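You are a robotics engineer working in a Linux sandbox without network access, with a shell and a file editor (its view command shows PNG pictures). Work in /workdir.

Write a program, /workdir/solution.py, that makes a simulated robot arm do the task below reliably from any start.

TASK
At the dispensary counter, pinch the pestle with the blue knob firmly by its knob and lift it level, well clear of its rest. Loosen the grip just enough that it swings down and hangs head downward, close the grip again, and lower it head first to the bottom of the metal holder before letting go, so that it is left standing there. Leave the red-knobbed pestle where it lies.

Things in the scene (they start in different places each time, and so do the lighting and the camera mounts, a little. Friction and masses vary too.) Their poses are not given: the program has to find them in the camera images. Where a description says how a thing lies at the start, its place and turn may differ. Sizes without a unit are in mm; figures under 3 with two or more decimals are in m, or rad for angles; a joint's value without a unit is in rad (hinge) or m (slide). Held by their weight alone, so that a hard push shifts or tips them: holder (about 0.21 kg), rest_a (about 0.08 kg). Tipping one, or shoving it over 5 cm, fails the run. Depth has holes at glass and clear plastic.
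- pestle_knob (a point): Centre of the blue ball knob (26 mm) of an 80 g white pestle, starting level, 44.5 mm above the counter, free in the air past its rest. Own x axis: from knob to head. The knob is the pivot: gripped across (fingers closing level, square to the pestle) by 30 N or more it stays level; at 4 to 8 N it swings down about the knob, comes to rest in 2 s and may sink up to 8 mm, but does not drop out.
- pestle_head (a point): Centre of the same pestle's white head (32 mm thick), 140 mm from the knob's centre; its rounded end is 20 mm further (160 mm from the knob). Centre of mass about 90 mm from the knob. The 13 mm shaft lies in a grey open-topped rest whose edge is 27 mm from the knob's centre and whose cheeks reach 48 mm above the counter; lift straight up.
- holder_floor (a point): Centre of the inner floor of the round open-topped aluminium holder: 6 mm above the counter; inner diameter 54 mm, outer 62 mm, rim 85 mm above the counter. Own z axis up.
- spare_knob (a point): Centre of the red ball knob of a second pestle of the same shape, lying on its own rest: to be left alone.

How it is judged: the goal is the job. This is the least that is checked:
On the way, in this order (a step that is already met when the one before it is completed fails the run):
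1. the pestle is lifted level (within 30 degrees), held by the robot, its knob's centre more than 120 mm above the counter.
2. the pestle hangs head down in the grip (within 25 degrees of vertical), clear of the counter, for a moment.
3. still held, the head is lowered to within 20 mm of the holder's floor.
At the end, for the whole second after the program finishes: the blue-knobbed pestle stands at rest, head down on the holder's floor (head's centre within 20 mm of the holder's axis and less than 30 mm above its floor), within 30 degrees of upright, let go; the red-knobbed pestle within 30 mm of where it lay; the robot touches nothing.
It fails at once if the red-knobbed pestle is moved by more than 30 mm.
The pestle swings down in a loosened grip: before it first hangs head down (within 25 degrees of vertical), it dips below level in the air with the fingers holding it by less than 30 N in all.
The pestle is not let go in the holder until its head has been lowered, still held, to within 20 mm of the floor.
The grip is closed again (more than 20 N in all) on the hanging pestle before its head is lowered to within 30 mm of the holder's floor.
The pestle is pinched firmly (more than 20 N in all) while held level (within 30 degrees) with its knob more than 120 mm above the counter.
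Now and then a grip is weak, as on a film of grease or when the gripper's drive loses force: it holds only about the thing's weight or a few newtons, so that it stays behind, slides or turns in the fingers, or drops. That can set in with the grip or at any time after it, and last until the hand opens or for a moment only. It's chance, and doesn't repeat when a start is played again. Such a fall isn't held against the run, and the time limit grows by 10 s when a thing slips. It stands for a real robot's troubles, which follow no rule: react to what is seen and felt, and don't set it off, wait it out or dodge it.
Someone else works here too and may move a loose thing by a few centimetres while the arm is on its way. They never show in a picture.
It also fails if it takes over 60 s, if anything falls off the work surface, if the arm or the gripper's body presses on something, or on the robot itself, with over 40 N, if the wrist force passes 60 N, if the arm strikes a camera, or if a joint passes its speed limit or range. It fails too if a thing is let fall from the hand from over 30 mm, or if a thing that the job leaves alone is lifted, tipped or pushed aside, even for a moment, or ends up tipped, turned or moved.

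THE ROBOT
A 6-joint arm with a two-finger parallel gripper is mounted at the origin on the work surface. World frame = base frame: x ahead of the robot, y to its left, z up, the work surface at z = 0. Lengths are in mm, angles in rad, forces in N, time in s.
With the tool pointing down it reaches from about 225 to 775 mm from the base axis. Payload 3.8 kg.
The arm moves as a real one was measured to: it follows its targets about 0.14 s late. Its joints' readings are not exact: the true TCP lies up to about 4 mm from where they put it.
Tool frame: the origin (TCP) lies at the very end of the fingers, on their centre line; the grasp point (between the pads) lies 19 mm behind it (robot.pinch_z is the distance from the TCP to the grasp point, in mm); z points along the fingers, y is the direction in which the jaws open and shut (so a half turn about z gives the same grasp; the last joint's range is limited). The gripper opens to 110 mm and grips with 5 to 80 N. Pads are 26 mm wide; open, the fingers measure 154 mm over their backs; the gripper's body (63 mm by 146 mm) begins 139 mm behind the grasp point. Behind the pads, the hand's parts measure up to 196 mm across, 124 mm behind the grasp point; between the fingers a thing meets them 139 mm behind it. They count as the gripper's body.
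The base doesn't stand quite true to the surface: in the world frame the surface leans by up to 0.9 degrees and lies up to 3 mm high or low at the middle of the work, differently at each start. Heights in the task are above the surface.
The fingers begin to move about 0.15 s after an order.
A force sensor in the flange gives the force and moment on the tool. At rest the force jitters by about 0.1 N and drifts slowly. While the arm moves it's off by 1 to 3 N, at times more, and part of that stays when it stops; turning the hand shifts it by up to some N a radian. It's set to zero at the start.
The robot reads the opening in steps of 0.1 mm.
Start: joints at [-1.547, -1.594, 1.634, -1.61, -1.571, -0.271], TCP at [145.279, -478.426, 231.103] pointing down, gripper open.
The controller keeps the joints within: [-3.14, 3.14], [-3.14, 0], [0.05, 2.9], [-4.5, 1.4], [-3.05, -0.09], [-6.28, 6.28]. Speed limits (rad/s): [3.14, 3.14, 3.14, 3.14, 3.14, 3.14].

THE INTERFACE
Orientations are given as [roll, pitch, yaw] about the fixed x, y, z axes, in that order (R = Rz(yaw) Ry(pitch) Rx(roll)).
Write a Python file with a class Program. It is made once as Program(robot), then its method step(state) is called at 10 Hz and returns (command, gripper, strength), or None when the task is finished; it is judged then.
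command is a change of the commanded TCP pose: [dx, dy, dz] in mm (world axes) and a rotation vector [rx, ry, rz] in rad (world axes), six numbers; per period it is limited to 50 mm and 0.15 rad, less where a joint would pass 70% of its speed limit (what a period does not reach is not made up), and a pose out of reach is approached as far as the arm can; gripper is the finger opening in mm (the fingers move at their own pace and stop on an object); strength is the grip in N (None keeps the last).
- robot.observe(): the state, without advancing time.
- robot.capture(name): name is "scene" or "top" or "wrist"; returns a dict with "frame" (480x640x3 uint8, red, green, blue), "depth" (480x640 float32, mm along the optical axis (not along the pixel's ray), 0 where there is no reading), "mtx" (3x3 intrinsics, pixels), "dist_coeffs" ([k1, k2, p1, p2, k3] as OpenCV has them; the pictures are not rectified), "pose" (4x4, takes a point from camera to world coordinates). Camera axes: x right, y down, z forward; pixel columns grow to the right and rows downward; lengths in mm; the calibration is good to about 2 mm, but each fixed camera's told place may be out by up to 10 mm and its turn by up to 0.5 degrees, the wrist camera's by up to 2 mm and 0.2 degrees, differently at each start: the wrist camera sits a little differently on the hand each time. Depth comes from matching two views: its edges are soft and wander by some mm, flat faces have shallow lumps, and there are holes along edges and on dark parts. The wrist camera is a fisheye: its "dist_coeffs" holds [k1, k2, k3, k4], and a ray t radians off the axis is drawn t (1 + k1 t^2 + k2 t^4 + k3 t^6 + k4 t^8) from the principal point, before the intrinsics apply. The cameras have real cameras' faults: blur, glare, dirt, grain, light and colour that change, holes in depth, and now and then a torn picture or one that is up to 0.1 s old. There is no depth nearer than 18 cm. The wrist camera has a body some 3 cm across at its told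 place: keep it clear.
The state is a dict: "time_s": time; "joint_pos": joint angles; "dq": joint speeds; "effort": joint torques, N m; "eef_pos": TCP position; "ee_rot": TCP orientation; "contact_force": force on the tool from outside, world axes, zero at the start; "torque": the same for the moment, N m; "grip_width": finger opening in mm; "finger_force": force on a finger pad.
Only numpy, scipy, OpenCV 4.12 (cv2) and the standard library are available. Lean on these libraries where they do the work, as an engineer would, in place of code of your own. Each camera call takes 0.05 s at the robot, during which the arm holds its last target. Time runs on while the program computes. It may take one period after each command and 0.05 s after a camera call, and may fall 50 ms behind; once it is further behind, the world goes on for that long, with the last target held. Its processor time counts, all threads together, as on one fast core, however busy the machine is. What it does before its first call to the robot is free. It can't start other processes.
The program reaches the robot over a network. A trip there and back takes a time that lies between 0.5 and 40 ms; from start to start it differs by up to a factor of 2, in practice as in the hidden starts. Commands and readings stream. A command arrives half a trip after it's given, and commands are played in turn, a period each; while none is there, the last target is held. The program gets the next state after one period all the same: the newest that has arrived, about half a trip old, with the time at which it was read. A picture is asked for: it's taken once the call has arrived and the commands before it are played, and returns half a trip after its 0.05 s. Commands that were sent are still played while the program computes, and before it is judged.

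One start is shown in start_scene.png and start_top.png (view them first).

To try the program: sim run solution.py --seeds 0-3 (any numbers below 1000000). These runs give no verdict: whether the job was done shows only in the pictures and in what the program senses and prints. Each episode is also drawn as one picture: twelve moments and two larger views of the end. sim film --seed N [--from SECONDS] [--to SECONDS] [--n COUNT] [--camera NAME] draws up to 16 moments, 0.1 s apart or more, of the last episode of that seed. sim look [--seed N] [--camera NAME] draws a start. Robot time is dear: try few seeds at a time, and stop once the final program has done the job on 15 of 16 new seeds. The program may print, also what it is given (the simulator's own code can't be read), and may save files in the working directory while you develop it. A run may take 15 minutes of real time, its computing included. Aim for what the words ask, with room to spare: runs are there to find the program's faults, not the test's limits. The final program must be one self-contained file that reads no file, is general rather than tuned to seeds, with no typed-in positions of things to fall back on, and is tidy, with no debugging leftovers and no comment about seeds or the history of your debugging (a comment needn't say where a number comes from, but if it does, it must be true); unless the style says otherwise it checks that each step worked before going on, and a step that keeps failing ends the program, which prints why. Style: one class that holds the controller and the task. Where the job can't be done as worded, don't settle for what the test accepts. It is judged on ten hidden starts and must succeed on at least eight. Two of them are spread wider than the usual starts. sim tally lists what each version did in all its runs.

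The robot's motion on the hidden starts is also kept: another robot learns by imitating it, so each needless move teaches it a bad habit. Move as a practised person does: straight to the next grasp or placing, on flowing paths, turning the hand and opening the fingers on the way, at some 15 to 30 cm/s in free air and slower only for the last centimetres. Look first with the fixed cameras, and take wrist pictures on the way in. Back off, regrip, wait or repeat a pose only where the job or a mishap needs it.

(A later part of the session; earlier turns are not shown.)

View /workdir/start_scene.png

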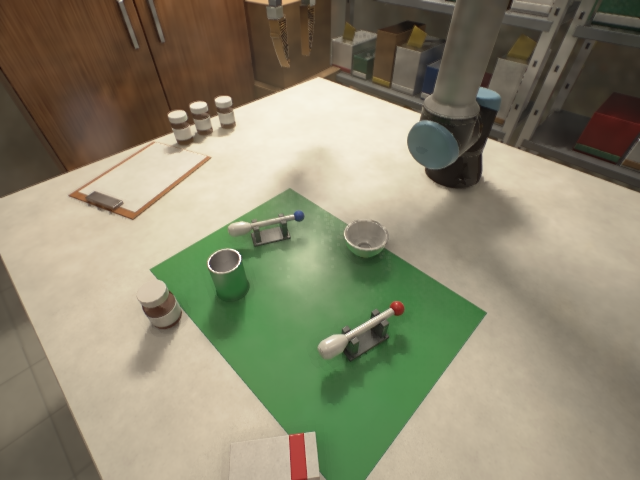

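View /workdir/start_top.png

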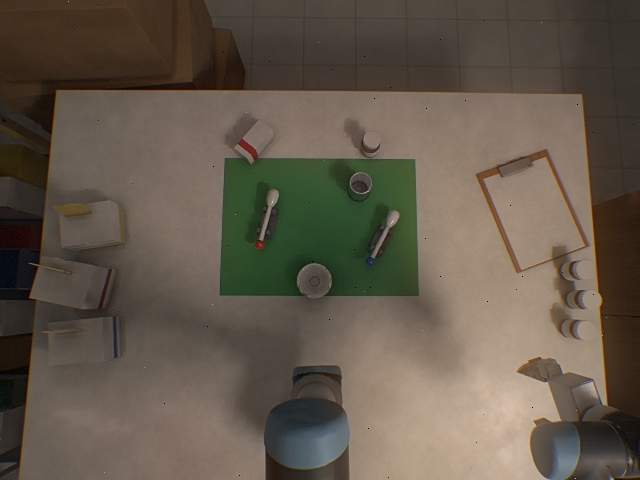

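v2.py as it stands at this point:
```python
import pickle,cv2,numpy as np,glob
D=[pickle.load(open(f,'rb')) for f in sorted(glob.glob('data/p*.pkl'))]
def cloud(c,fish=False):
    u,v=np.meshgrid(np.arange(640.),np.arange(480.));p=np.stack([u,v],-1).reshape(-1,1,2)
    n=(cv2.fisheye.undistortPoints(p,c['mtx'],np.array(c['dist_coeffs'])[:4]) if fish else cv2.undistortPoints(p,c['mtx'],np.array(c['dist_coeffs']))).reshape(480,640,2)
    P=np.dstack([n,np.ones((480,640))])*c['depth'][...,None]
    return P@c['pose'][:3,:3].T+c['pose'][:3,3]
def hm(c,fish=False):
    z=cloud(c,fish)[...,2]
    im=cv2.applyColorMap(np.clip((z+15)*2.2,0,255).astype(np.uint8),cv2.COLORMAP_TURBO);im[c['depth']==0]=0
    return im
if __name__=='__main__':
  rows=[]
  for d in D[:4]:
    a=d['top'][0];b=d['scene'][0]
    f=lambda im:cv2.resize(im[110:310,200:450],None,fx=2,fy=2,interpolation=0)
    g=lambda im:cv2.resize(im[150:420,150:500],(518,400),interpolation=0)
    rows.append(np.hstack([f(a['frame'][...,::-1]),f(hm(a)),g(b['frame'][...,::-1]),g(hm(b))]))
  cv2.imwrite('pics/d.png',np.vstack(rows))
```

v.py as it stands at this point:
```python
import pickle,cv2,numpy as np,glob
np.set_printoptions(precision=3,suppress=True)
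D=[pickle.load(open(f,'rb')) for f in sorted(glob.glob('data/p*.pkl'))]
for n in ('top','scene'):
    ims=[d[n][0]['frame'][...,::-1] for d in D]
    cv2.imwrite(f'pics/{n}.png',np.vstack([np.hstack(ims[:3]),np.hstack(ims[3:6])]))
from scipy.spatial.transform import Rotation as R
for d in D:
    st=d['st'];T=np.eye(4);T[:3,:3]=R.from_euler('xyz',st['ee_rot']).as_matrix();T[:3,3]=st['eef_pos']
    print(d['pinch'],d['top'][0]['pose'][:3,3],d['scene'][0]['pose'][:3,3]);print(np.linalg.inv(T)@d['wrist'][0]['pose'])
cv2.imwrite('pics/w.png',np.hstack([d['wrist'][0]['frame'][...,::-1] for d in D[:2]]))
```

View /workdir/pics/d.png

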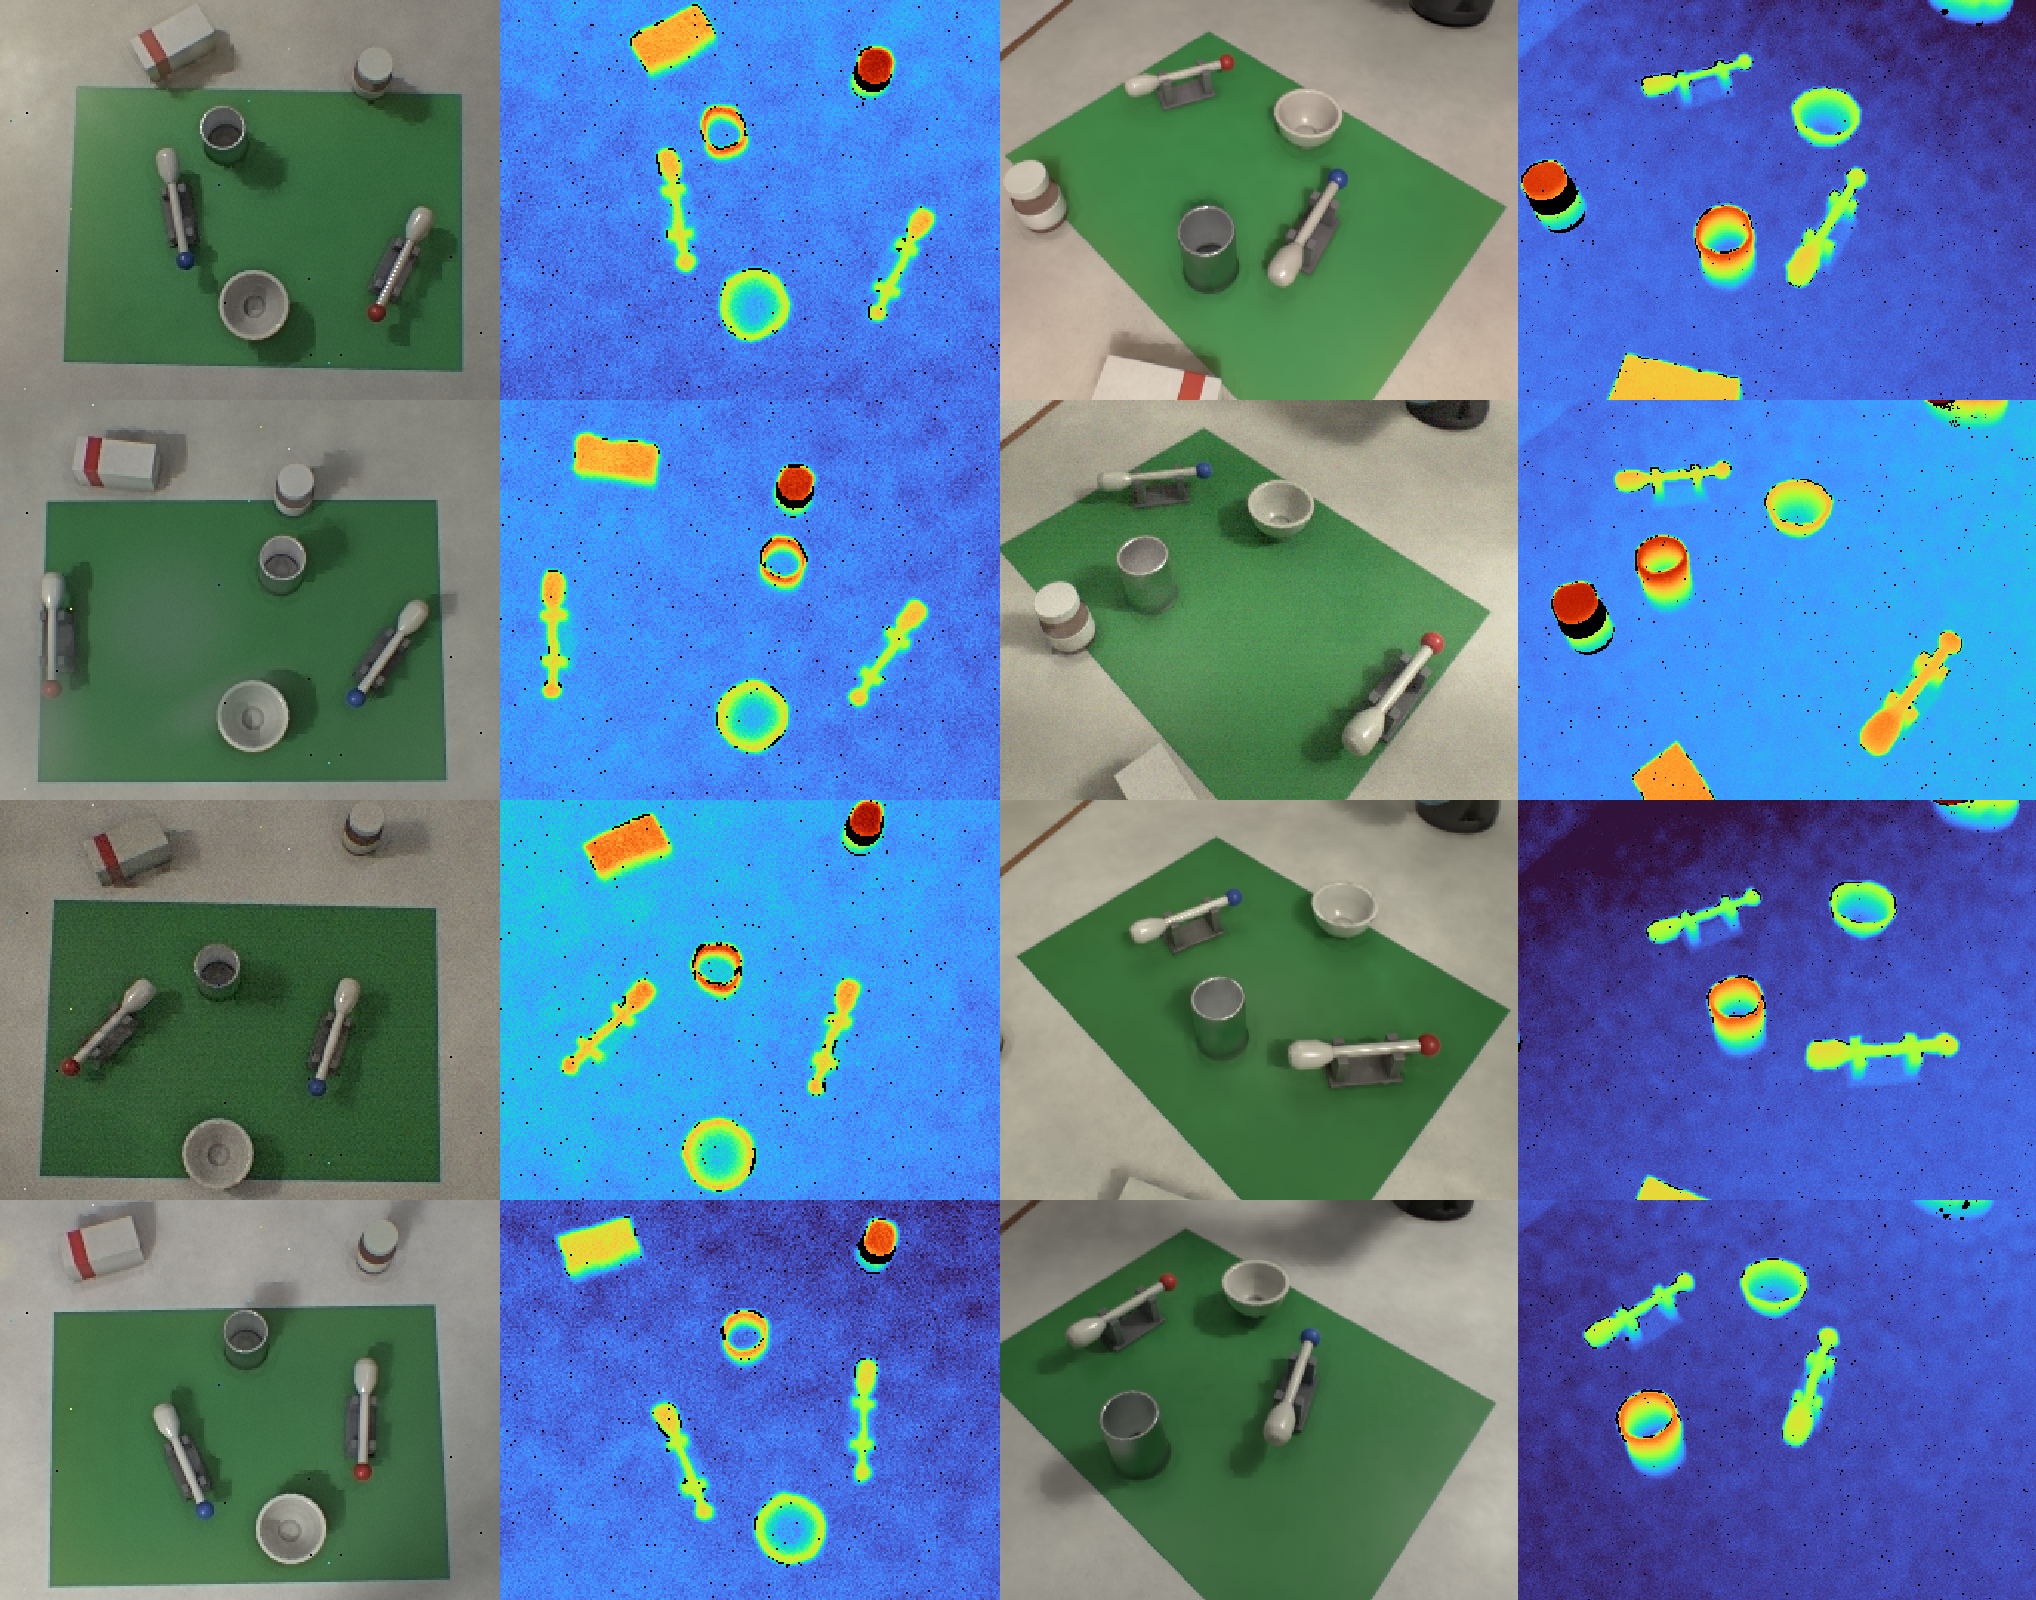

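```bash
cd /workdir; cat > per.py <<'E'
import cv2, numpy as np
from types import SimpleNamespace
from scipy.spatial import cKDTree
from scipy.spatial.transform import Rotation
cv2.setNumThreads(1)
KNOB_R=13.; SHAFT_R=6.5; HEAD_R=16.; HEAD_AT=140.; TIP_AT=160.; RIM_H=85.; WALL_R=29.
def unit(v): return v/max(np.linalg.norm(v),1e-9)
class Per:
    def __init__(s): s.rays={}
    def view(self,name,shot):
        if name not in self.rays:
            rows, cols = shot["depth"].shape
            grid = np.mgrid[0:rows+8:8, 0:cols+8:8][::-1].transpose(1,2,0).astype(float)
            undistort = cv2.fisheye.undistortPoints if name == "wrist" else cv2.undistortPoints
            xy = undistort(grid.reshape(-1,1,2), np.asarray(shot["mtx"],float), np.asarray(shot["dist_coeffs"],float)).reshape(grid.shape)
            coarse = np.dstack([xy.clip(-9,9), np.ones(xy.shape[:2])]).astype(np.float32)
            self.rays[name] = cv2.warpAffine(coarse, np.array([[8.,0,0],[0,8.,0]]), (cols, rows))
        rays, depth, pose = self.rays[name], shot["depth"], np.asarray(shot["pose"])
        xyz = cv2.transform(rays*depth[...,None], pose[:3])
        reach = cv2.magnitude(xyz[...,0],xyz[...,1])
        valid = (depth>0)&(reach>200)&(reach<850)&(xyz[...,0]>100)
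        pts = xyz[::7,::7][valid[::7,::7]]
        pts = pts[np.abs(pts[:,2])<30]
        A=np.c_[pts[:,:2],np.ones(len(pts))]; keep=np.ones(len(pts),bool)
        for tol in (12,6,4,4):
            plane=np.linalg.lstsq(A[keep],pts[keep,2],rcond=None)[0]
            keep=np.abs(A@plane-pts[:,2])<tol
        height=cv2.transform(xyz,np.array([[-plane[0],-plane[1],1,-plane[2]]]))
        return SimpleNamespace(name=name,rgb=shot['frame'],xyz=xyz,height=height,valid=valid,plane=plane,rays=rays,pose=pose,depth=depth,focal=shot['mtx'][0][0])
    def knobs(self,v):
        r,g,b=cv2.split(cv2.blur(v.rgb,(3,3)))
        blue=(cv2.subtract(b,cv2.max(r,g))>cv2.max(b//7,5)).astype(np.uint8)
        out=[]
        for c in cv2.findContours(blue,cv2.RETR_EXTERNAL,cv2.CHAIN_APPROX_SIMPLE)[0]:
            if cv2.contourArea(c)<12: continue
            (u,w),rad=cv2.minEnclosingCircle(c)
            k=max(1,int(rad*.4)); iu,iw=round(u),round(w)
            box=np.s_[max(iw-k,0):iw+k+1,max(iu-k,0):iu+k+1]
            d=v.depth[box][v.valid[box]]
            if len(d)<3: continue
            ray=cv2.getRectSubPix(v.rays,(1,1),(u,w))[0,0].astype(float)
            dist=np.median(d)*np.linalg.norm(ray)+.9*KNOB_R
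            size=rad/v.focal*(dist if v.name=='wrist' else np.median(d))
            if not 8<size<19 or cv2.contourArea(cv2.convexHull(c))<.45*np.pi*rad**2: continue
            out.append((v.pose[:3,:3]@unit(ray)*dist+v.pose[:3,3],size))
        return out
    def axis(self,v,knob):
        step=2 if v.name=='wrist' else 1
        sub=np.s_[::step,::step]
        pts=v.xyz[sub][v.valid[sub]&(v.height[sub]>9)]-knob
        d=np.linalg.norm(pts,axis=1); keep=(d>18)&(d<175); pts,d=pts[keep],d[keep]
        eye=unit(v.pose[:3,3]-knob)
        ends=pts[(d>120)&(d<155)]
        if len(ends)<8: return None
        ends=ends[::1+len(ends)//250]-eye*HEAD_R*.7
        dirs=ends/np.linalg.norm(ends,axis=1)[:,None]
        at=np.arange(30,151,10.); rad=np.interp(at,[105,135],[SHAFT_R,HEAD_R])
        probe=dirs[:,None]*at[:,None]+eye*rad[:,None]*.7
        gap=cKDTree(pts).query(probe,distance_upper_bound=12)[0].clip(0,12).mean(1)
        a=dirs[gap.argmin()]
        for _ in range(3):
            along=pts@a; rad=np.interp(along,[105,135],[SHAFT_R,HEAD_R])
            core=pts-eye*rad[:,None]*.65
            on=(np.linalg.norm(core-np.outer(core@a,a),axis=1)<rad+3)&(along>50)&(along<155)
            if on.sum()<8: return None
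            a=unit((core[on]*along[on,None]).sum(0))
        return a,gap.min()
    def holder(self,v):
        step=2 if v.name=='wrist' else 1
        sub=np.s_[::step,::step]
        h=v.height[sub]; m=v.valid[sub]&(h>62)&(h<110)
        pts=np.c_[v.xyz[sub][m][:,:2],h[m]]
        cell=4.; org=np.array([100,-850])
        ij=((pts[:,:2]-org)/cell).astype(int)
        occ=np.zeros((190,426),np.float32); occ[ij[:,0],ij[:,1]]=1
        r=np.hypot(*np.mgrid[-13:14,-13:14])*cell
        ring=np.abs(r-WALL_R)<4; inner=r<18; outer=(r>40)&(r<50)
        score=cv2.filter2D(occ,-1,(ring/ring.sum()-inner/inner.sum()-outer/outer.sum()).astype(np.float32))
        _,best,_,loc=cv2.minMaxLoc(score)
        c=(np.array(loc[::-1])+.5)*cell+org
        from scipy.optimize import least_squares
        near=pts[np.abs(np.linalg.norm(pts[:,:2]-c,axis=1)-WALL_R)<10]
        f=least_squares(lambda c:np.linalg.norm(near[:,:2]-c,axis=1)-WALL_R,c,loss='soft_l1',f_scale=2)
        return f.x,best,np.percentile(near[:,2],90),np.std(f.fun)
if __name__=='__main__':
    import pickle,glob,time
    np.set_printoptions(precision=2,suppress=True)
    for f in sorted(glob.glob('data/p*.pkl')):
        d=pickle.load(open(f,'rb'));p=Per();print(f)
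        for n in ('top','scene'):
          for sh in d[n]:
            t=[time.time()];v=p.view(n,sh);t+=[time.time()];K=p.knobs(v);t+=[time.time()];A=[p.axis(v,k) for k,_ in K];t+=[time.time()];H=p.holder(v);t+=[time.time()]
            print(n,[(k,round(float(s),1),round(k[2]-v.plane@[k[0],k[1],1],1).item(),a and (a[0],round(a[1].item(),1))) for (k,s),a in zip(K,A)],H[0],np.array(H[1:]),(np.diff(t)*1e3).round())
E
python3 per.py
```

```text
data/p0.pkl
top [(array([514.49, 100.69,  44.13]), 11.0, 41.9, (array([0.98, 0.2 , 0.03]), 2.0))] [688.69  54.14] [ 0.54 73.73  2.1 ] [ 53.  14.  11. 453.]
top [(array([513.95, 100.29,  48.27]), 10.9, 46.0, (array([ 0.98,  0.22, -0.  ]), 2.1))] [687.95  54.8 ] [ 0.54 73.89  2.26] [30.  4. 12. 17.]
scene [(array([513.  , 109.81,  39.99]), 11.6, 44.4, (array([0.98, 0.22, 0.04]), 1.4))] [689.86  63.46] [ 0.84 82.16  2.3 ] [28.  3. 12. 19.]
scene [(array([513.04, 110.16,  40.35]), 11.4, 44.8, (array([0.98, 0.22, 0.04]), 1.5))] [689.72  63.42] [ 0.78 82.34  2.58] [10.  3. 12. 19.]
data/p1.pkl
top [(array([ 487.01, -150.71,   45.29]), 11.3, 41.9, (array([ 0.81, -0.59,  0.01]), 1.6))] [668.45 -55.73] [ 0.49 74.92  1.9 ] [33.  5. 13. 18.]
top [(array([ 487.19, -150.69,   45.01]), 11.4, 41.6, (array([ 0.81, -0.59,  0.01]), 1.8))] [667.35 -55.08] [ 0.39 74.1   1.95] [ 9.  4. 12. 19.]
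scene [(array([ 473.45, -155.6 ,   51.48]), 10.7, 45.3, (array([ 0.82, -0.58, -0.02]), 1.4))] [657.6 -57.7] [ 0.68 81.68  2.25] [24.  3. 10. 18.]
scene [(array([ 473.72, -155.31,   51.4 ]), 11.0, 45.2, (array([ 0.82, -0.58, -0.01]), 1.4))] [657.5  -57.73] [ 0.65 81.71  2.82] [11.  2.  9. 17.]
data/p2.pkl
top [(array([505.3 , -99.76,  50.54]), 10.2, 42.2, (array([ 0.95, -0.3 ,  0.01]), 2.1))] [663.26  37.08] [ 0.46 74.66  2.35] [20.  3. 10. 16.]
top [(array([506.22, -98.94,  52.93]), 10.6, 44.6, (array([ 0.95, -0.31, -0.  ]), 1.8))] [663.67  39.1 ] [ 0.55 73.53  2.31] [ 8.  3.  9. 19.]
scene [(array([492.49, -96.32,  35.21]), 10.9, 44.2, (array([ 0.96, -0.29,  0.  ]), 1.4))] [652.12  43.58] [ 0.83 81.52  2.71] [16.  3.  9. 19.]
scene [(array([492.63, -96.16,  35.4 ]), 10.9, 44.4, (array([ 0.96, -0.29,  0.01]), 1.4))] [652.08  43.34] [ 0.72 81.68  2.73] [ 8.  3.  9. 18.]
data/p3.pkl
top [(array([463.79,  72.55,  42.68]), 11.1, 41.4, (array([0.93, 0.36, 0.01]), 1.8))] [701.61  13.42] [ 0.63 72.05  2.23] [16.  4. 10. 17.]
top [(array([463.81,  72.57,  42.4 ]), 11.1, 41.1, (array([0.93, 0.36, 0.02]), 1.9))] [702.03  13.19] [ 0.71 73.16  2.4 ] [10.  4. 10. 17.]
scene [(array([473.58,  58.26,  39.29]), 11.3, 44.9, (array([0.92, 0.38, 0.01]), 1.5))] [713.57  -0.33] [ 0.74 82.02  2.42] [20.  3. 10. 22.]
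scene [(array([472.72,  58.19,  39.94]), 10.9, 45.5, (array([0.93, 0.38, 0.01]), 1.2))] [713.74  -0.55] [ 0.74 82.14  2.95] [15.  3. 10. 19.]
data/p4.pkl
top [(array([ 517.37, -235.65,   38.01]), 11.1, 42.9, (array([ 0.93, -0.36,  0.01]), 1.8))] [ 643.91 -103.35] [ 0.61 73.35  2.2 ] [22.  3.  8. 14.]
top [(array([ 517.41, -235.61,   37.59]), 11.1, 42.6, (array([ 0.93, -0.37, -0.  ]), 1.6))] [ 643.9  -104.37] [ 0.6  73.41  2.06] [ 8.  3.  8. 13.]
scene [(array([ 521.55, -237.46,   53.86]), 11.4, 44.5, (array([ 0.94, -0.34, -0.01]), 1.3))] [ 648.49 -102.05] [ 0.71 81.28  2.43] [14.  3.  6. 15.]
scene [(array([ 521.66, -237.28,   54.02]), 11.4, 44.7, (array([ 0.94, -0.34, -0.01]), 1.4))] [ 648.02 -102.06] [ 0.68 81.22  2.64] [ 8.  2.  7. 16.]
data/p5.pkl
top [(array([412.39, 115.76,  43.57]), 11.5, 46.6, (array([ 0.98, -0.19, -0.03]), 2.1))] [635.37 -50.17] [ 0.5  73.91  2.04] [19.  6. 10. 17.]
top [(array([412.51, 116.07,  40.82]), 11.5, 43.7, (array([ 0.98, -0.2 , -0.01]), 1.5))] [634.77 -49.31] [ 0.5  73.52  2.22] [ 9.  6. 10. 16.]
scene [(array([414.08, 112.98,  49.  ]), 10.9, 44.7, (array([ 0.99, -0.17,  0.01]), 1.3))] [641.25 -49.87] [ 0.78 81.25  2.  ] [19.  3. 15. 24.]
scene [(array([413.93, 112.92,  48.83]), 11.6, 44.5, (array([ 0.99, -0.17,  0.01]), 1.2))] [640.9  -49.86] [ 0.85 81.33  2.37] [13.  3. 11. 17.]
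```

```bash
cd /workdir; sed '/^if __name__/,$d' per.py > exp.py; cat >> exp.py <<'E'
import pickle,time
from scipy.optimize import least_squares
np.set_printoptions(precision=3,suppress=True,linewidth=200)
class Program(Per):
    def __init__(s,robot):
        super().__init__(); s.r=robot; s.g=None; s.w=110; s.f=40; s.shots=[]; s.tag=''
    def step(s,st):
        s.st=st
        if s.g is None:
            s.p=st['eef_pos'].copy(); s.R=Rotation.from_euler('xyz',st['ee_rot']); s.g=s.task()
        if s.tag: print(s.tag,'%.2f'%st['time_s'],st['eef_pos'].round(1),st['contact_force'].round(2),st['torque'],round(st['grip_width'],1),round(st['finger_force'],1))
        try: c=next(s.g)
        except StopIteration:
            pickle.dump(s.shots,open('/workdir/data/e%d.pkl'%(time.time()%1e5),'wb')); return None
        return c,s.w,s.f
    def look(s,n):
        sh=s.r.capture(n); s.shots.append((n,s.tag,sh,s.st)); return s.view(n,sh)
    def move(s,p,R,T):
        p0,R0=s.p.copy(),s.R; rv=(R*R0.inv()).as_rotvec(); n=int(T*10)
        for i in range(1,n+1):
            u=i/n;u=u*u*(3-2*u); q=p0+(p-p0)*u; Q=Rotation.from_rotvec(rv*u)*R0
            c=np.r_[q-s.p,(Q*s.R.inv()).as_rotvec()]; s.p,s.R=q,Q; yield c
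    def wait(s,n):
        for _ in range(n): yield np.zeros(6)
    def task(s):
        v=s.look('scene'); k=s.knobs(v)[0][0]; a=s.axis(v,k)[0]; H=s.holder(v)[0]; print(k,a,H)
        rot=lambda a:Rotation.from_euler('xyz',[np.pi,0,np.arctan2(-a[1],-a[0])])
        s.w=56
        yield from s.move(k+[0,0,100],rot(a),2.5); yield from s.wait(4)
        for z in (40,-19):
            v=s.look('wrist'); K=s.knobs(v); k=K[0][0]; a,gp=s.axis(v,k); print(K,a,gp,s.holder(v),v.plane@[k[0],k[1],1],s.st['eef_pos']-s.p)
            yield from s.move(k+[0,0,z],rot(a),1); yield from s.wait(4)
        v=s.look('wrist'); print(s.knobs(v))
        s.tag='close'; s.w=0; s.f=50; yield from s.wait(10); s.look('wrist')
        s.tag='lift'; yield from s.move(s.p+[0,0,240],s.R,1.5); yield from s.wait(5); s.look('wrist');s.look('scene')
        s.tag='loose'; s.f=6; yield from s.wait(25); s.look('wrist');s.look('scene')
        s.tag='firm'; s.f=30; yield from s.wait(5); s.look('wrist'); s.tag=''
        yield from s.move(np.r_[H,s.p[2]],s.R,1.5); yield from s.wait(5); s.look('wrist'); s.look('scene')
E
sim run exp.py --seeds 0; ls data pics
```

```text
seed 0: ran (15.71 s)
  peaks (forces smoothed over 0.04 s; joint_speed as a share of its limit): {'wrist_N': 1.7, 'joint_speed': 0.2}
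  printed:
    [ 473.23  -155.907   50.716] [ 0.821 -0.571 -0.009] [657.83  -57.698]
    [(array([ 479.07 , -154.756,   49.666]), np.float64(12.30533016353592))] [ 0.819 -0.573  0.006] 1.202289148368624 (array([659.894, -57.602]), 0.6899999976158142, np.float32(84.41339), np.float64(1.0679214711447442)) 4.681178756812721 [-0.018 -0.015  0.005]
    [(array([ 479.217, -154.87 ,   49.628]), np.float64(12.326702797922708))] [ 0.817 -0.577  0.008] 0.9484422826229536 (array([659.687, -57.794]), 0.7299999594688416, np.float32(84.62307), np.float64(1.0766400594897951)) 4.650761470093297 [ 0.002 -0.004  0.027]
    [(array([ 479.172, -154.686,   49.603]), np.float64(12.406578178247862))]
    close 6.04 [ 479.2 -154.9   30.6] [-5.13 -0.79  0.24] [-0.027  0.172 -0.031] 56.0 0.0
    close 6.14 [ 479.2 -154.9   30.6] [-5.18 -0.67  0.27] [-0.027  0.163 -0.022] 49.1 0.0
    close 6.24 [ 479.2 -154.9   30.6] [-5.31 -0.19 -0.1 ] [-0.025  0.141 -0.011] 20.8 49.9
    close 6.34 [ 479.2 -154.9   30.6] [-4.95 -0.73 -0.12] [-0.02   0.136 -0.026] 20.8 49.9
    close 6.44 [ 479.2 -154.9   30.6] [-5.27 -0.51 -0.04] [-0.024  0.144 -0.026] 20.8 49.9
    close 6.54 [ 479.2 -154.9   30.6] [-5.16 -0.52  0.15] [-0.026  0.15  -0.028] 20.8 49.9
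    close 6.64 [ 479.2 -154.9   30.6] [-5.   -0.86  0.22] [-0.022  0.154 -0.011] 20.8 49.9
    close 6.74 [ 479.2 -154.9   30.6] [-5.21 -0.5   0.07] [-0.034  0.15  -0.012] 20.8 49.9
    close 6.84 [ 479.2 -154.9   30.6] [-5.32 -0.5  -0.  ] [-0.015  0.154 -0.023] 20.8 49.9
    close 6.94 [ 479.2 -154.9   30.6] [-5.19 -0.59 -0.05] [-0.027  0.145 -0.034] 20.8 49.9
    lift 7.11 [ 479.2 -154.8   30.9] [-5.39 -0.34 -0.42] [-0.035  0.124 -0.021] 20.8 49.9
    lift 7.21 [ 479.1 -154.8   33.2] [-5.39 -0.41 -1.79] [ 0.012  0.202 -0.028] 20.8 49.9
    lift 7.31 [ 479.  -154.7   39.7] [-4.99 -0.68 -2.49] [ 0.029  0.236 -0.018] 20.8 49.9
    lift 7.41 [ 479.1 -154.8   51. ] [-5.74 -0.25 -2.08] [ 0.038  0.233 -0.02 ] 20.8 49.9
    lift 7.51 [ 479.2 -154.9   66.3] [-5.6   0.11 -2.46] [ 0.045  0.224 -0.031] 20.8 49.9
    lift 7.61 [ 479.3 -155.    85. ] [-5.61 -0.48 -2.38] [ 0.03   0.234 -0.035] 20.8 49.9
    lift 7.71 [ 479.5 -155.   106.2] [-5.65  0.1  -2.03] [ 0.028  0.222 -0.03 ] 20.8 49.9
    lift 7.81 [ 479.6 -155.1  129. ] [-4.61 -0.36 -2.08] [ 0.018  0.219 -0.016] 20.8 49.9
    lift 7.91 [ 479.6 -155.1  152.6] [-5.29  0.49 -0.91] [ 0.028  0.214 -0.028] 20.8 49.9
    lift 8.01 [ 479.7 -155.1  176.1] [-5.62 -1.03 -1.52] [ 0.031  0.222 -0.026] 20.8 49.9
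    lift 8.11 [ 479.6 -155.1  198.8] [-5.22 -0.83 -0.74] [ 0.025  0.22  -0.022] 20.8 49.9
    lift 8.21 [ 479.6 -155.1  219.6] [-6.52 -0.1  -0.19] [ 0.013  0.233 -0.031] 20.8 49.9
    lift 8.31 [ 479.5 -155.1  237.8] [-5.69 -0.89 -0.7 ] [ 0.029  0.243 -0.04 ] 20.8 49.9
    lift 8.41 [ 479.5 -155.   252.5] [-5.42 -0.87 -0.54] [ 0.029  0.216 -0.021] 20.8 49.9
    lift 8.51 [ 479.4 -155.   262.8] [-5.22  0.5  -0.79] [ 0.042  0.209 -0.024] 20.8 49.9
    lift 8.61 [ 479.3 -154.9  268.2] [-5.39 -1.26 -1.28] [ 0.019  0.223 -0.026] 20.8 49.9
    lift 8.71 [ 479.2 -154.9  270. ] [-5.26 -0.94 -1.15] [ 0.031  0.235 -0.031] 20.8 49.9
    lift 8.81 [ 479.2 -154.8  270.4] [-5.18 -0.72 -1.4 ] [ 0.03  0.22 -0.03] 20.8 49.9
    lift 8.91 [ 479.2 -154.8  270.5] [-5.29 -0.74 -1.4 ] [ 0.031  0.219 -0.023] 20.8 49.9
    lift 9.01 [ 479.2 -154.8  270.5] [-5.32 -0.5  -1.51] [ 0.031  0.223 -0.021] 20.8 49.9
    loose 9.22 [ 479.2 -154.9  270.6] [-5.11 -1.12 -1.2 ] [-0.062  0.108 -0.014] 23.2 6.0
    loose 9.32 [ 479.2 -154.9  270.6] [-4.95 -0.69 -1.77] [-0.086  0.068 -0.02 ] 23.2 6.0
    loose 9.43 [ 479.1 -154.8  270.5] [-5.67 -0.33 -1.64] [ 0.087  0.31  -0.018] 23.2 6.0
    loose 9.53 [ 479.1 -154.8  270.5] [-5.39 -0.41 -1.22] [ 0.084  0.316 -0.026] 23.2 6.0
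    loose 9.62 [ 479.2 -154.8  270.6] [-5.06 -0.5  -1.28] [-0.039  0.141 -0.015] 23.2 6.0
    loose 9.72 [ 479.2 -154.9  270.6] [-5.25 -0.94 -1.72] [-0.091  0.082 -0.021] 23.2 6.0
    loose 9.82 [ 479.2 -154.9  270.6] [-4.85 -1.24 -1.62] [-0.107  0.061 -0.028] 23.2 6.0
    loose 9.93 [ 479.2 -154.9  270.6] [-4.9  -0.91 -1.47] [-0.006  0.217 -0.018] 23.2 6.0
    loose 10.03 [ 479.2 -154.8  270.6] [-5.44 -0.9  -1.68] [ 0.007  0.231 -0.018] 23.2 6.0
    loose 10.12 [ 479.2 -154.9  270.6] [-5.08 -0.75 -1.4 ] [-0.066  0.121 -0.027] 23.2 6.0
    loose 10.22 [ 479.2 -154.9  270.6] [-5.16 -0.78 -0.96] [-0.05   0.124 -0.023] 23.2 6.0
    loose 10.32 [ 479.2 -154.8  270.6] [-5.43 -0.7  -0.84] [-0.008  0.2   -0.03 ] 23.2 6.0
    loose 10.43 [ 479.2 -154.8  270.6] [-4.87 -1.04 -1.02] [-0.021  0.184 -0.029] 23.2 6.0
    loose 10.53 [ 479.2 -154.9  270.6] [-5.11 -1.01 -1.21] [-0.061  0.131 -0.028] 23.2 6.0
    loose 10.62 [ 479.2 -154.9  270.6] [-5.34 -0.85 -0.93] [-0.026  0.173 -0.018] 23.2 6.0
    loose 10.72 [ 479.2 -154.8  270.6] [-5.49 -1.14 -1.3 ] [-0.01   0.192 -0.018] 23.2 6.0
    loose 10.82 [ 479.2 -154.8  270.6] [-5.16 -1.15 -1.06] [-0.048  0.15  -0.025] 23.2 6.0
    loose 10.93 [ 479.2 -154.9  270.6] [-5.26 -0.82 -1.24] [-0.043  0.139 -0.017] 23.2 6.0
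    loose 11.03 [ 479.2 -154.8  270.6] [-5.37 -0.63 -0.89] [-0.018  0.185 -0.03 ] 23.2 6.0
    loose 11.12 [ 479.2 -154.9  270.6] [-5.07 -0.98 -1.16] [-0.034  0.163 -0.019] 23.2 6.0
    loose 11.22 [ 479.2 -154.9  270.6] [-4.91 -0.99 -0.98] [-0.054  0.134 -0.026] 23.2 6.0
    loose 11.32 [ 479.2 -154.9  270.6] [-5.43 -0.77 -1.21] [-0.024  0.175 -0.018] 23.2 6.0
    loose 11.43 [ 479.2 -154.8  270.6] [-5.12 -0.88 -1.05] [-0.014  0.171 -0.025] 23.2 6.0
    loose 11.53 [ 479.2 -154.9  270.6] [-5.23 -1.02 -1.14] [-0.039  0.143 -0.03 ] 23.2 6.0
    loose 11.62 [ 479.2 -154.9  270.6] [-5.41 -0.83 -0.89] [-0.027  0.164 -0.018] 23.2 6.0
    firm 11.84 [ 479.2 -154.9  270.6] [-5.31 -1.1  -1.23] [-0.042  0.129 -0.017] 21.6 29.9
    firm 11.94 [ 479.2 -154.8  270.6] [-5.19 -0.4  -1.19] [-0.013  0.177 -0.036] 21.6 29.9
    firm 12.04 [ 479.2 -154.9  270.6] [-5.13 -0.88 -1.04] [-0.027  0.158 -0.022] 21.6 29.9
    firm 12.14 [ 479.2 -154.9  270.6] [-5.14 -0.82 -1.35] [-0.037  0.158 -0.027] 21.6 29.9
    firm 12.24 [ 479.2 -154.8  270.6] [-5.1  -0.82 -1.42] [-0.023  0.162 -0.024] 21.6 29.9
seed 0 drawn, picture: /workdir/pics/film_7_0.png
1 run
data:
e16582.pkl
p0.pkl
p1.pkl
p2.pkl
p3.pkl
p4.pkl
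p5.pkl

pics:
d.png
film_7_0.png
scene.png
top.png
w.png
```

```bash
cd /workdir; cat > v3.py <<'E'
import pickle,cv2,numpy as np,sys
from v2 import hm
S=pickle.load(open(sys.argv[1],'rb'))
W=[s for s in S if s[0]=='wrist']
t=[np.vstack([s[2]['frame'][...,::-1][40:400,130:510],hm(s[2],True)[40:400,130:510] if s[3]['eef_pos'][2]<200 else np.where(s[2]['depth'][...,None]>0,cv2.applyColorMap(np.clip((s[2]['depth']-170)*.7,0,255).astype(np.uint8),cv2.COLORMAP_TURBO),0)[40:400,130:510]]) for s in W]
while len(t)%4: t.append(t[0]*0)
cv2.imwrite('pics/w.png',np.vstack([np.hstack(t[i:i+4]) for i in range(0,len(t),4)]))
E
python3 v3.py data/e*.pkl
```

View /workdir/pics/w.png

View /workdir/pics/film_7_0.png

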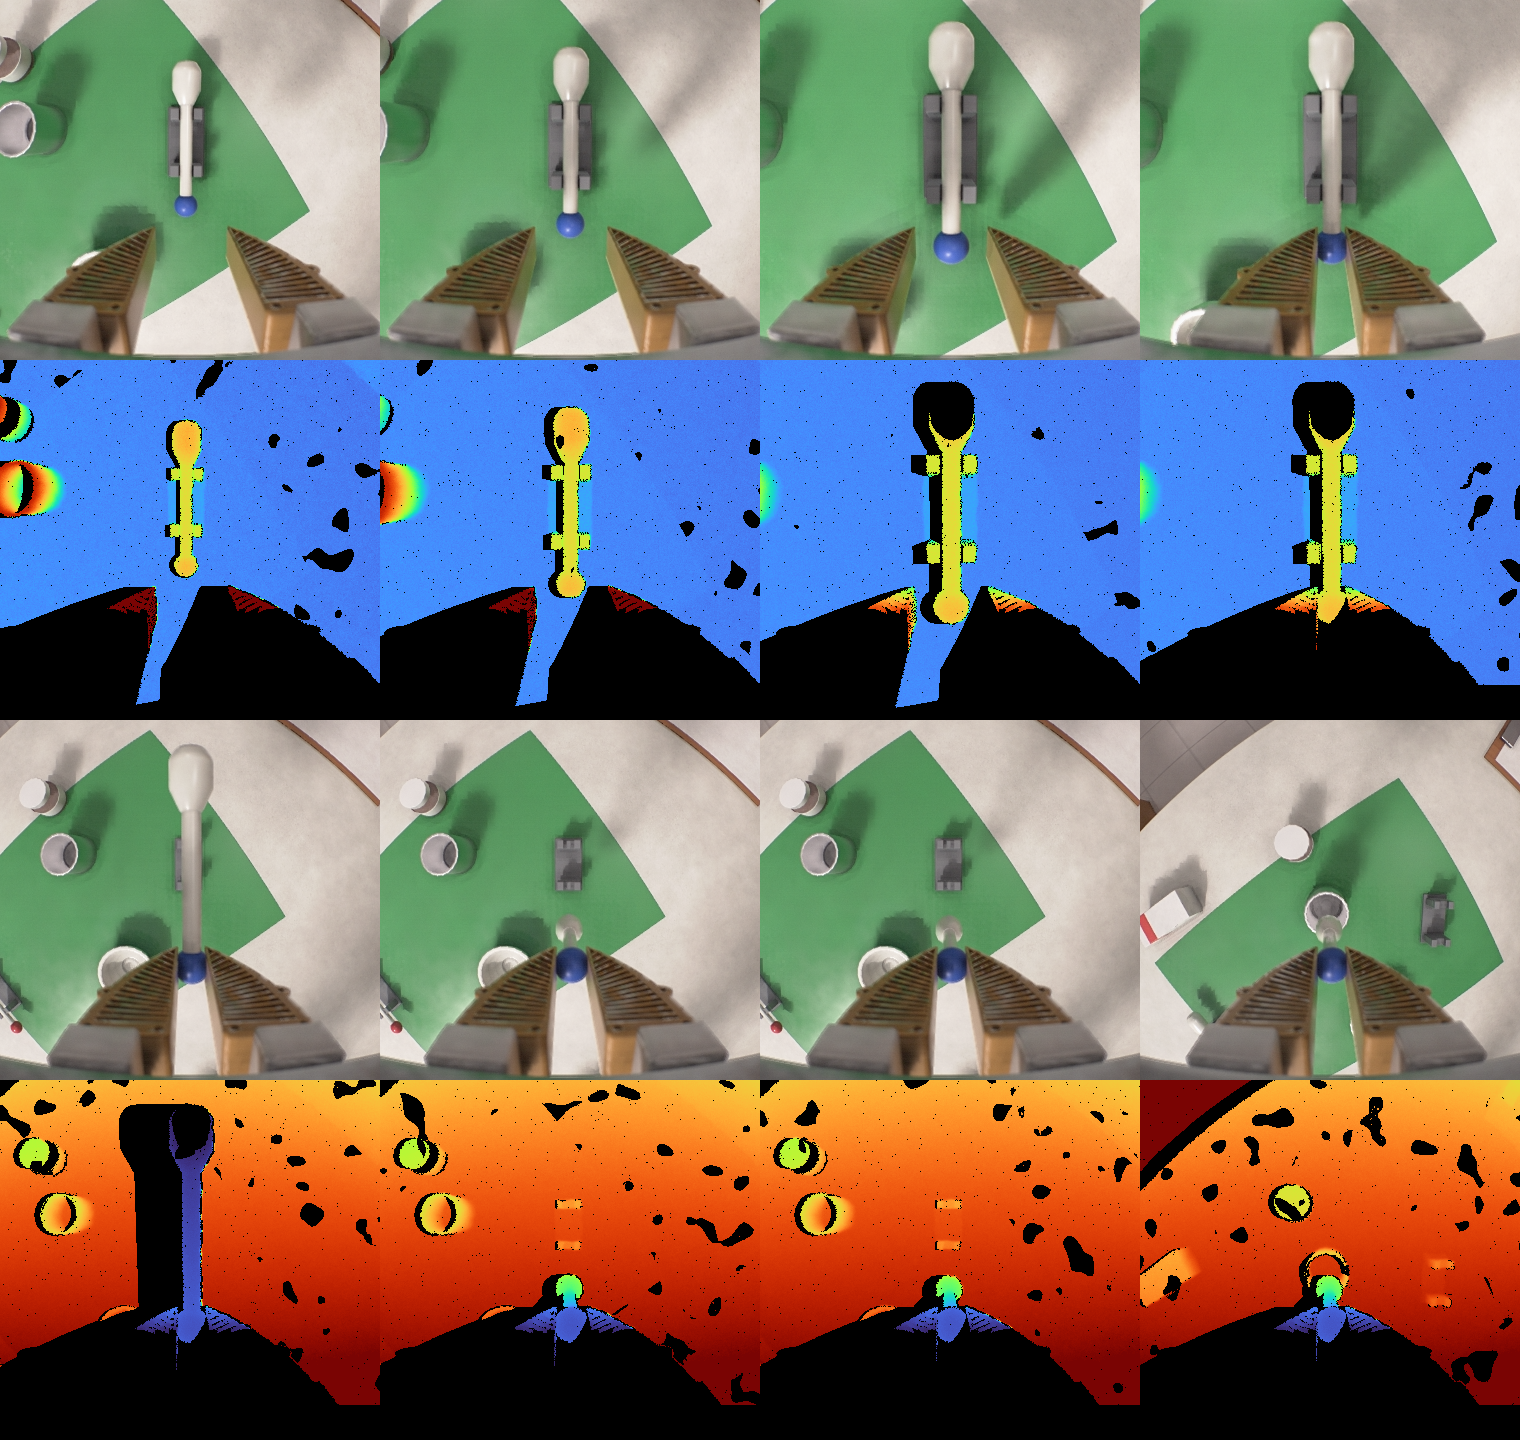

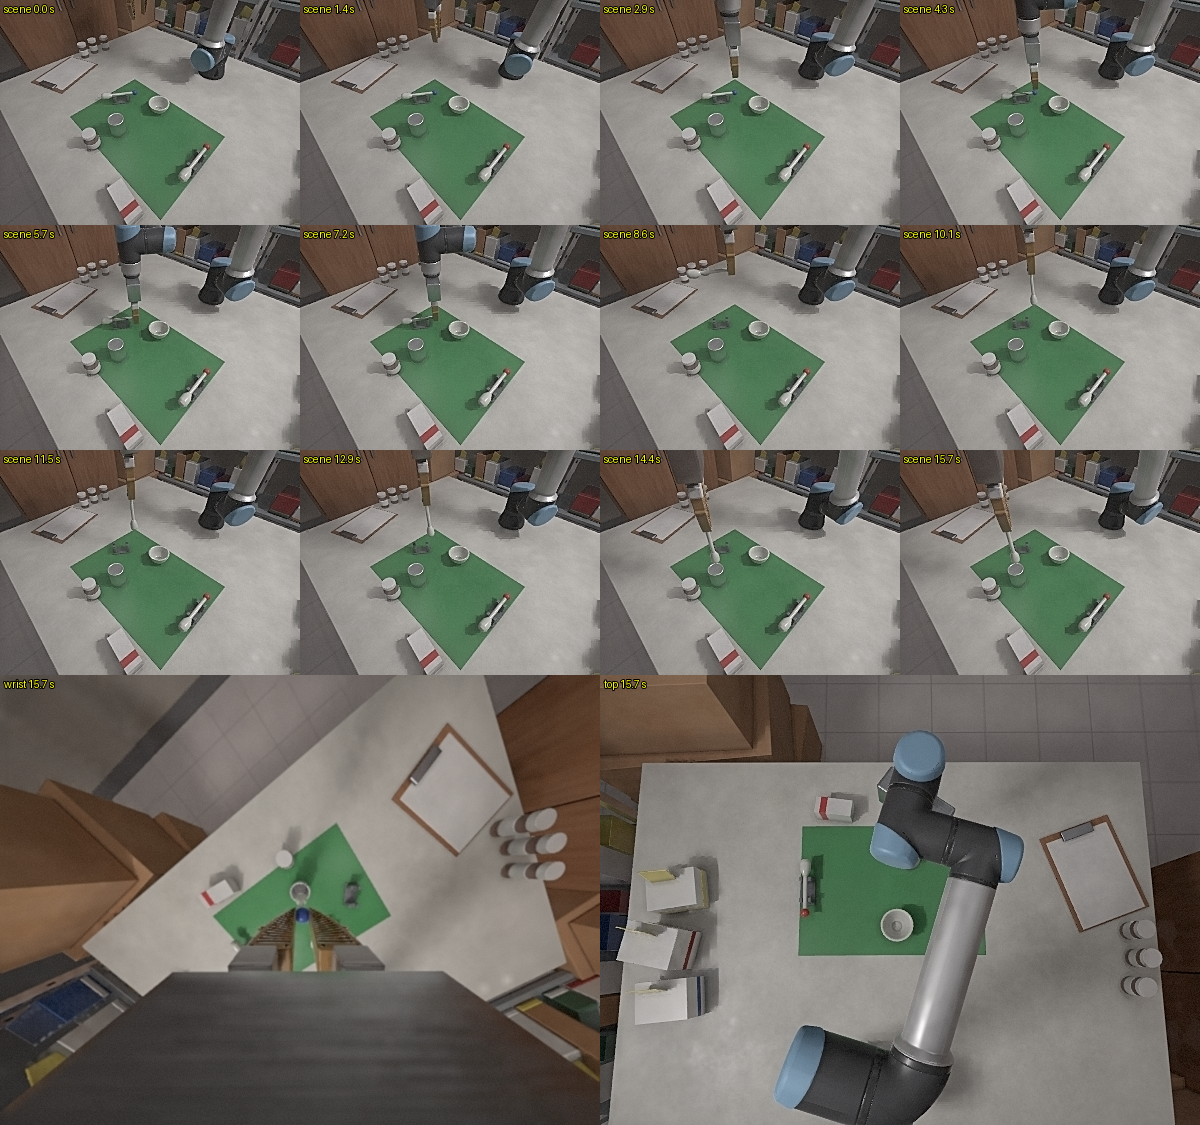

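```bash
cd /workdir; cat > a1.py <<'E'
import pickle,glob,numpy as np,cv2
from per import *
np.set_printoptions(precision=2,suppress=True,linewidth=200)
S=pickle.load(open(glob.glob('data/e*.pkl')[0],'rb'));p=Per()
for i,(n,tag,sh,st) in enumerate(S):
    v=p.view(n,sh);R=Rotation.from_euler('xyz',st['ee_rot']).as_matrix()
    for k,sz in p.knobs(v):
        A=p.axis(v,k)
        print(i,n,tag,R.T@(k-st['eef_pos']),round(sz,1),A and (R.T@A[0]*140,A[1]),p.holder(v)[:2])
        if i in(2,):
            q=v.xyz[v.valid&(v.height>30)]-k;al=q@A[0];r=np.linalg.norm(q-np.outer(al,A[0]),axis=1)
            print([(int(a),round(float(np.median(r[(abs(al-a)<1.5)&(r<22)])),1)) for a in range(95,162,4)])
        if n=='wrist' and i>6:
            q=(v.xyz[v.valid]-k)@R;d=np.linalg.norm(q,axis=1);m=(d>108)&(d<160)&(q[:,2]>60);print('   head pts',m.sum(),q[m].mean(0),q[m].min(0),q[m].max(0))
            sv=np.hstack([sh['frame'][220:330,270:370,::-1],cv2.applyColorMap(np.clip((sh['depth'][220:330,270:370]-180)*1.2,0,255).astype(np.uint8),cv2.COLORMAP_TURBO)])
cv2.imwrite('pics/w.png',cv2.resize(sv,None,fx=6,fy=6,interpolation=0))
E
python3 a1.py
```

View /workdir/pics/w.png

```text
0 scene  [213.32 407.51 180.38] 11.0 (array([-109.85,   86.79,    1.32]), np.float64(1.231309270694272)) (array([657.83, -57.7 ]), 0.727145254611969)
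1 wrist  [ -4.15   4.3  101.06] 12.3 (array([-140.  ,   -0.45,   -0.84]), np.float64(1.202289148368624)) (array([659.89, -57.6 ]), 0.6899999976158142)
2 wrist  [-0.18 -0.01 40.06] 12.3 (array([-139.99,   -0.66,   -1.12]), np.float64(0.9484422826229536)) (array([659.69, -57.79]), 0.7299999594688416)
[(95, 9.5), (99, 8.8), (103, 9.3), (107, 5.4), (111, 6.6), (115, 8.2), (119, 9.8), (123, 11.6), (127, 13.4), (131, 13.7), (135, 13.7), (139, 13.7), (143, 13.5), (147, 13.4), (151, 12.6), (155, 10.6), (159, 4.6)]
3 wrist  [  0.14   0.13 -18.96] 12.4 (array([-139.99,    1.85,    0.23]), np.float64(3.1765391126841176)) (array([ 492.02, -104.96]), 0.1599999964237213)
4 wrist close [  0.16  -0.44 -19.  ] 12.4 (array([-139.97,    2.67,    0.29]), np.float64(3.036280127749663)) (array([ 480.49, -120.76]), 0.11999999731779099)
5 wrist lift [ -0.07  -0.57 -19.02] 12.6 (array([-139.88,    1.74,    5.53]), np.float64(1.6509077387323658)) (array([659.82, -58.14]), 0.6299999952316284)
7 wrist loose [ -0.42  -0.56 -17.57] 12.6 (array([ -2.96,   2.09, 139.95]), np.float64(2.6745044866028733)) (array([659.83, -58.09]), 0.6299999952316284)
   head pts 384 [ -3.52   0.79 121.86] [-11.47 -50.45 108.  ] [ 39.56  15.69 151.11]
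9 wrist firm [ -0.41  -0.62 -17.52] 12.6 (array([ -1.3 ,   2.24, 139.98]), np.float64(2.3502046242599484)) (array([659.69, -58.15]), 0.6699999570846558)
   head pts 368 [ -2.35   1.12 122.8 ] [ -9.84 -39.85 106.13] [ 25.73  15.79 159.65]
10 wrist  [ -0.2   -0.04 -17.21] 12.9 (array([ -2.04,   1.79, 139.97]), np.float64(2.444122754678628)) (array([663.09, -56.99]), 0.3555072247982025)
   head pts 363 [ -2.63   0.4  122.13] [-10.38 -54.74 108.11] [ 36.89  15.12 157.5 ]
```

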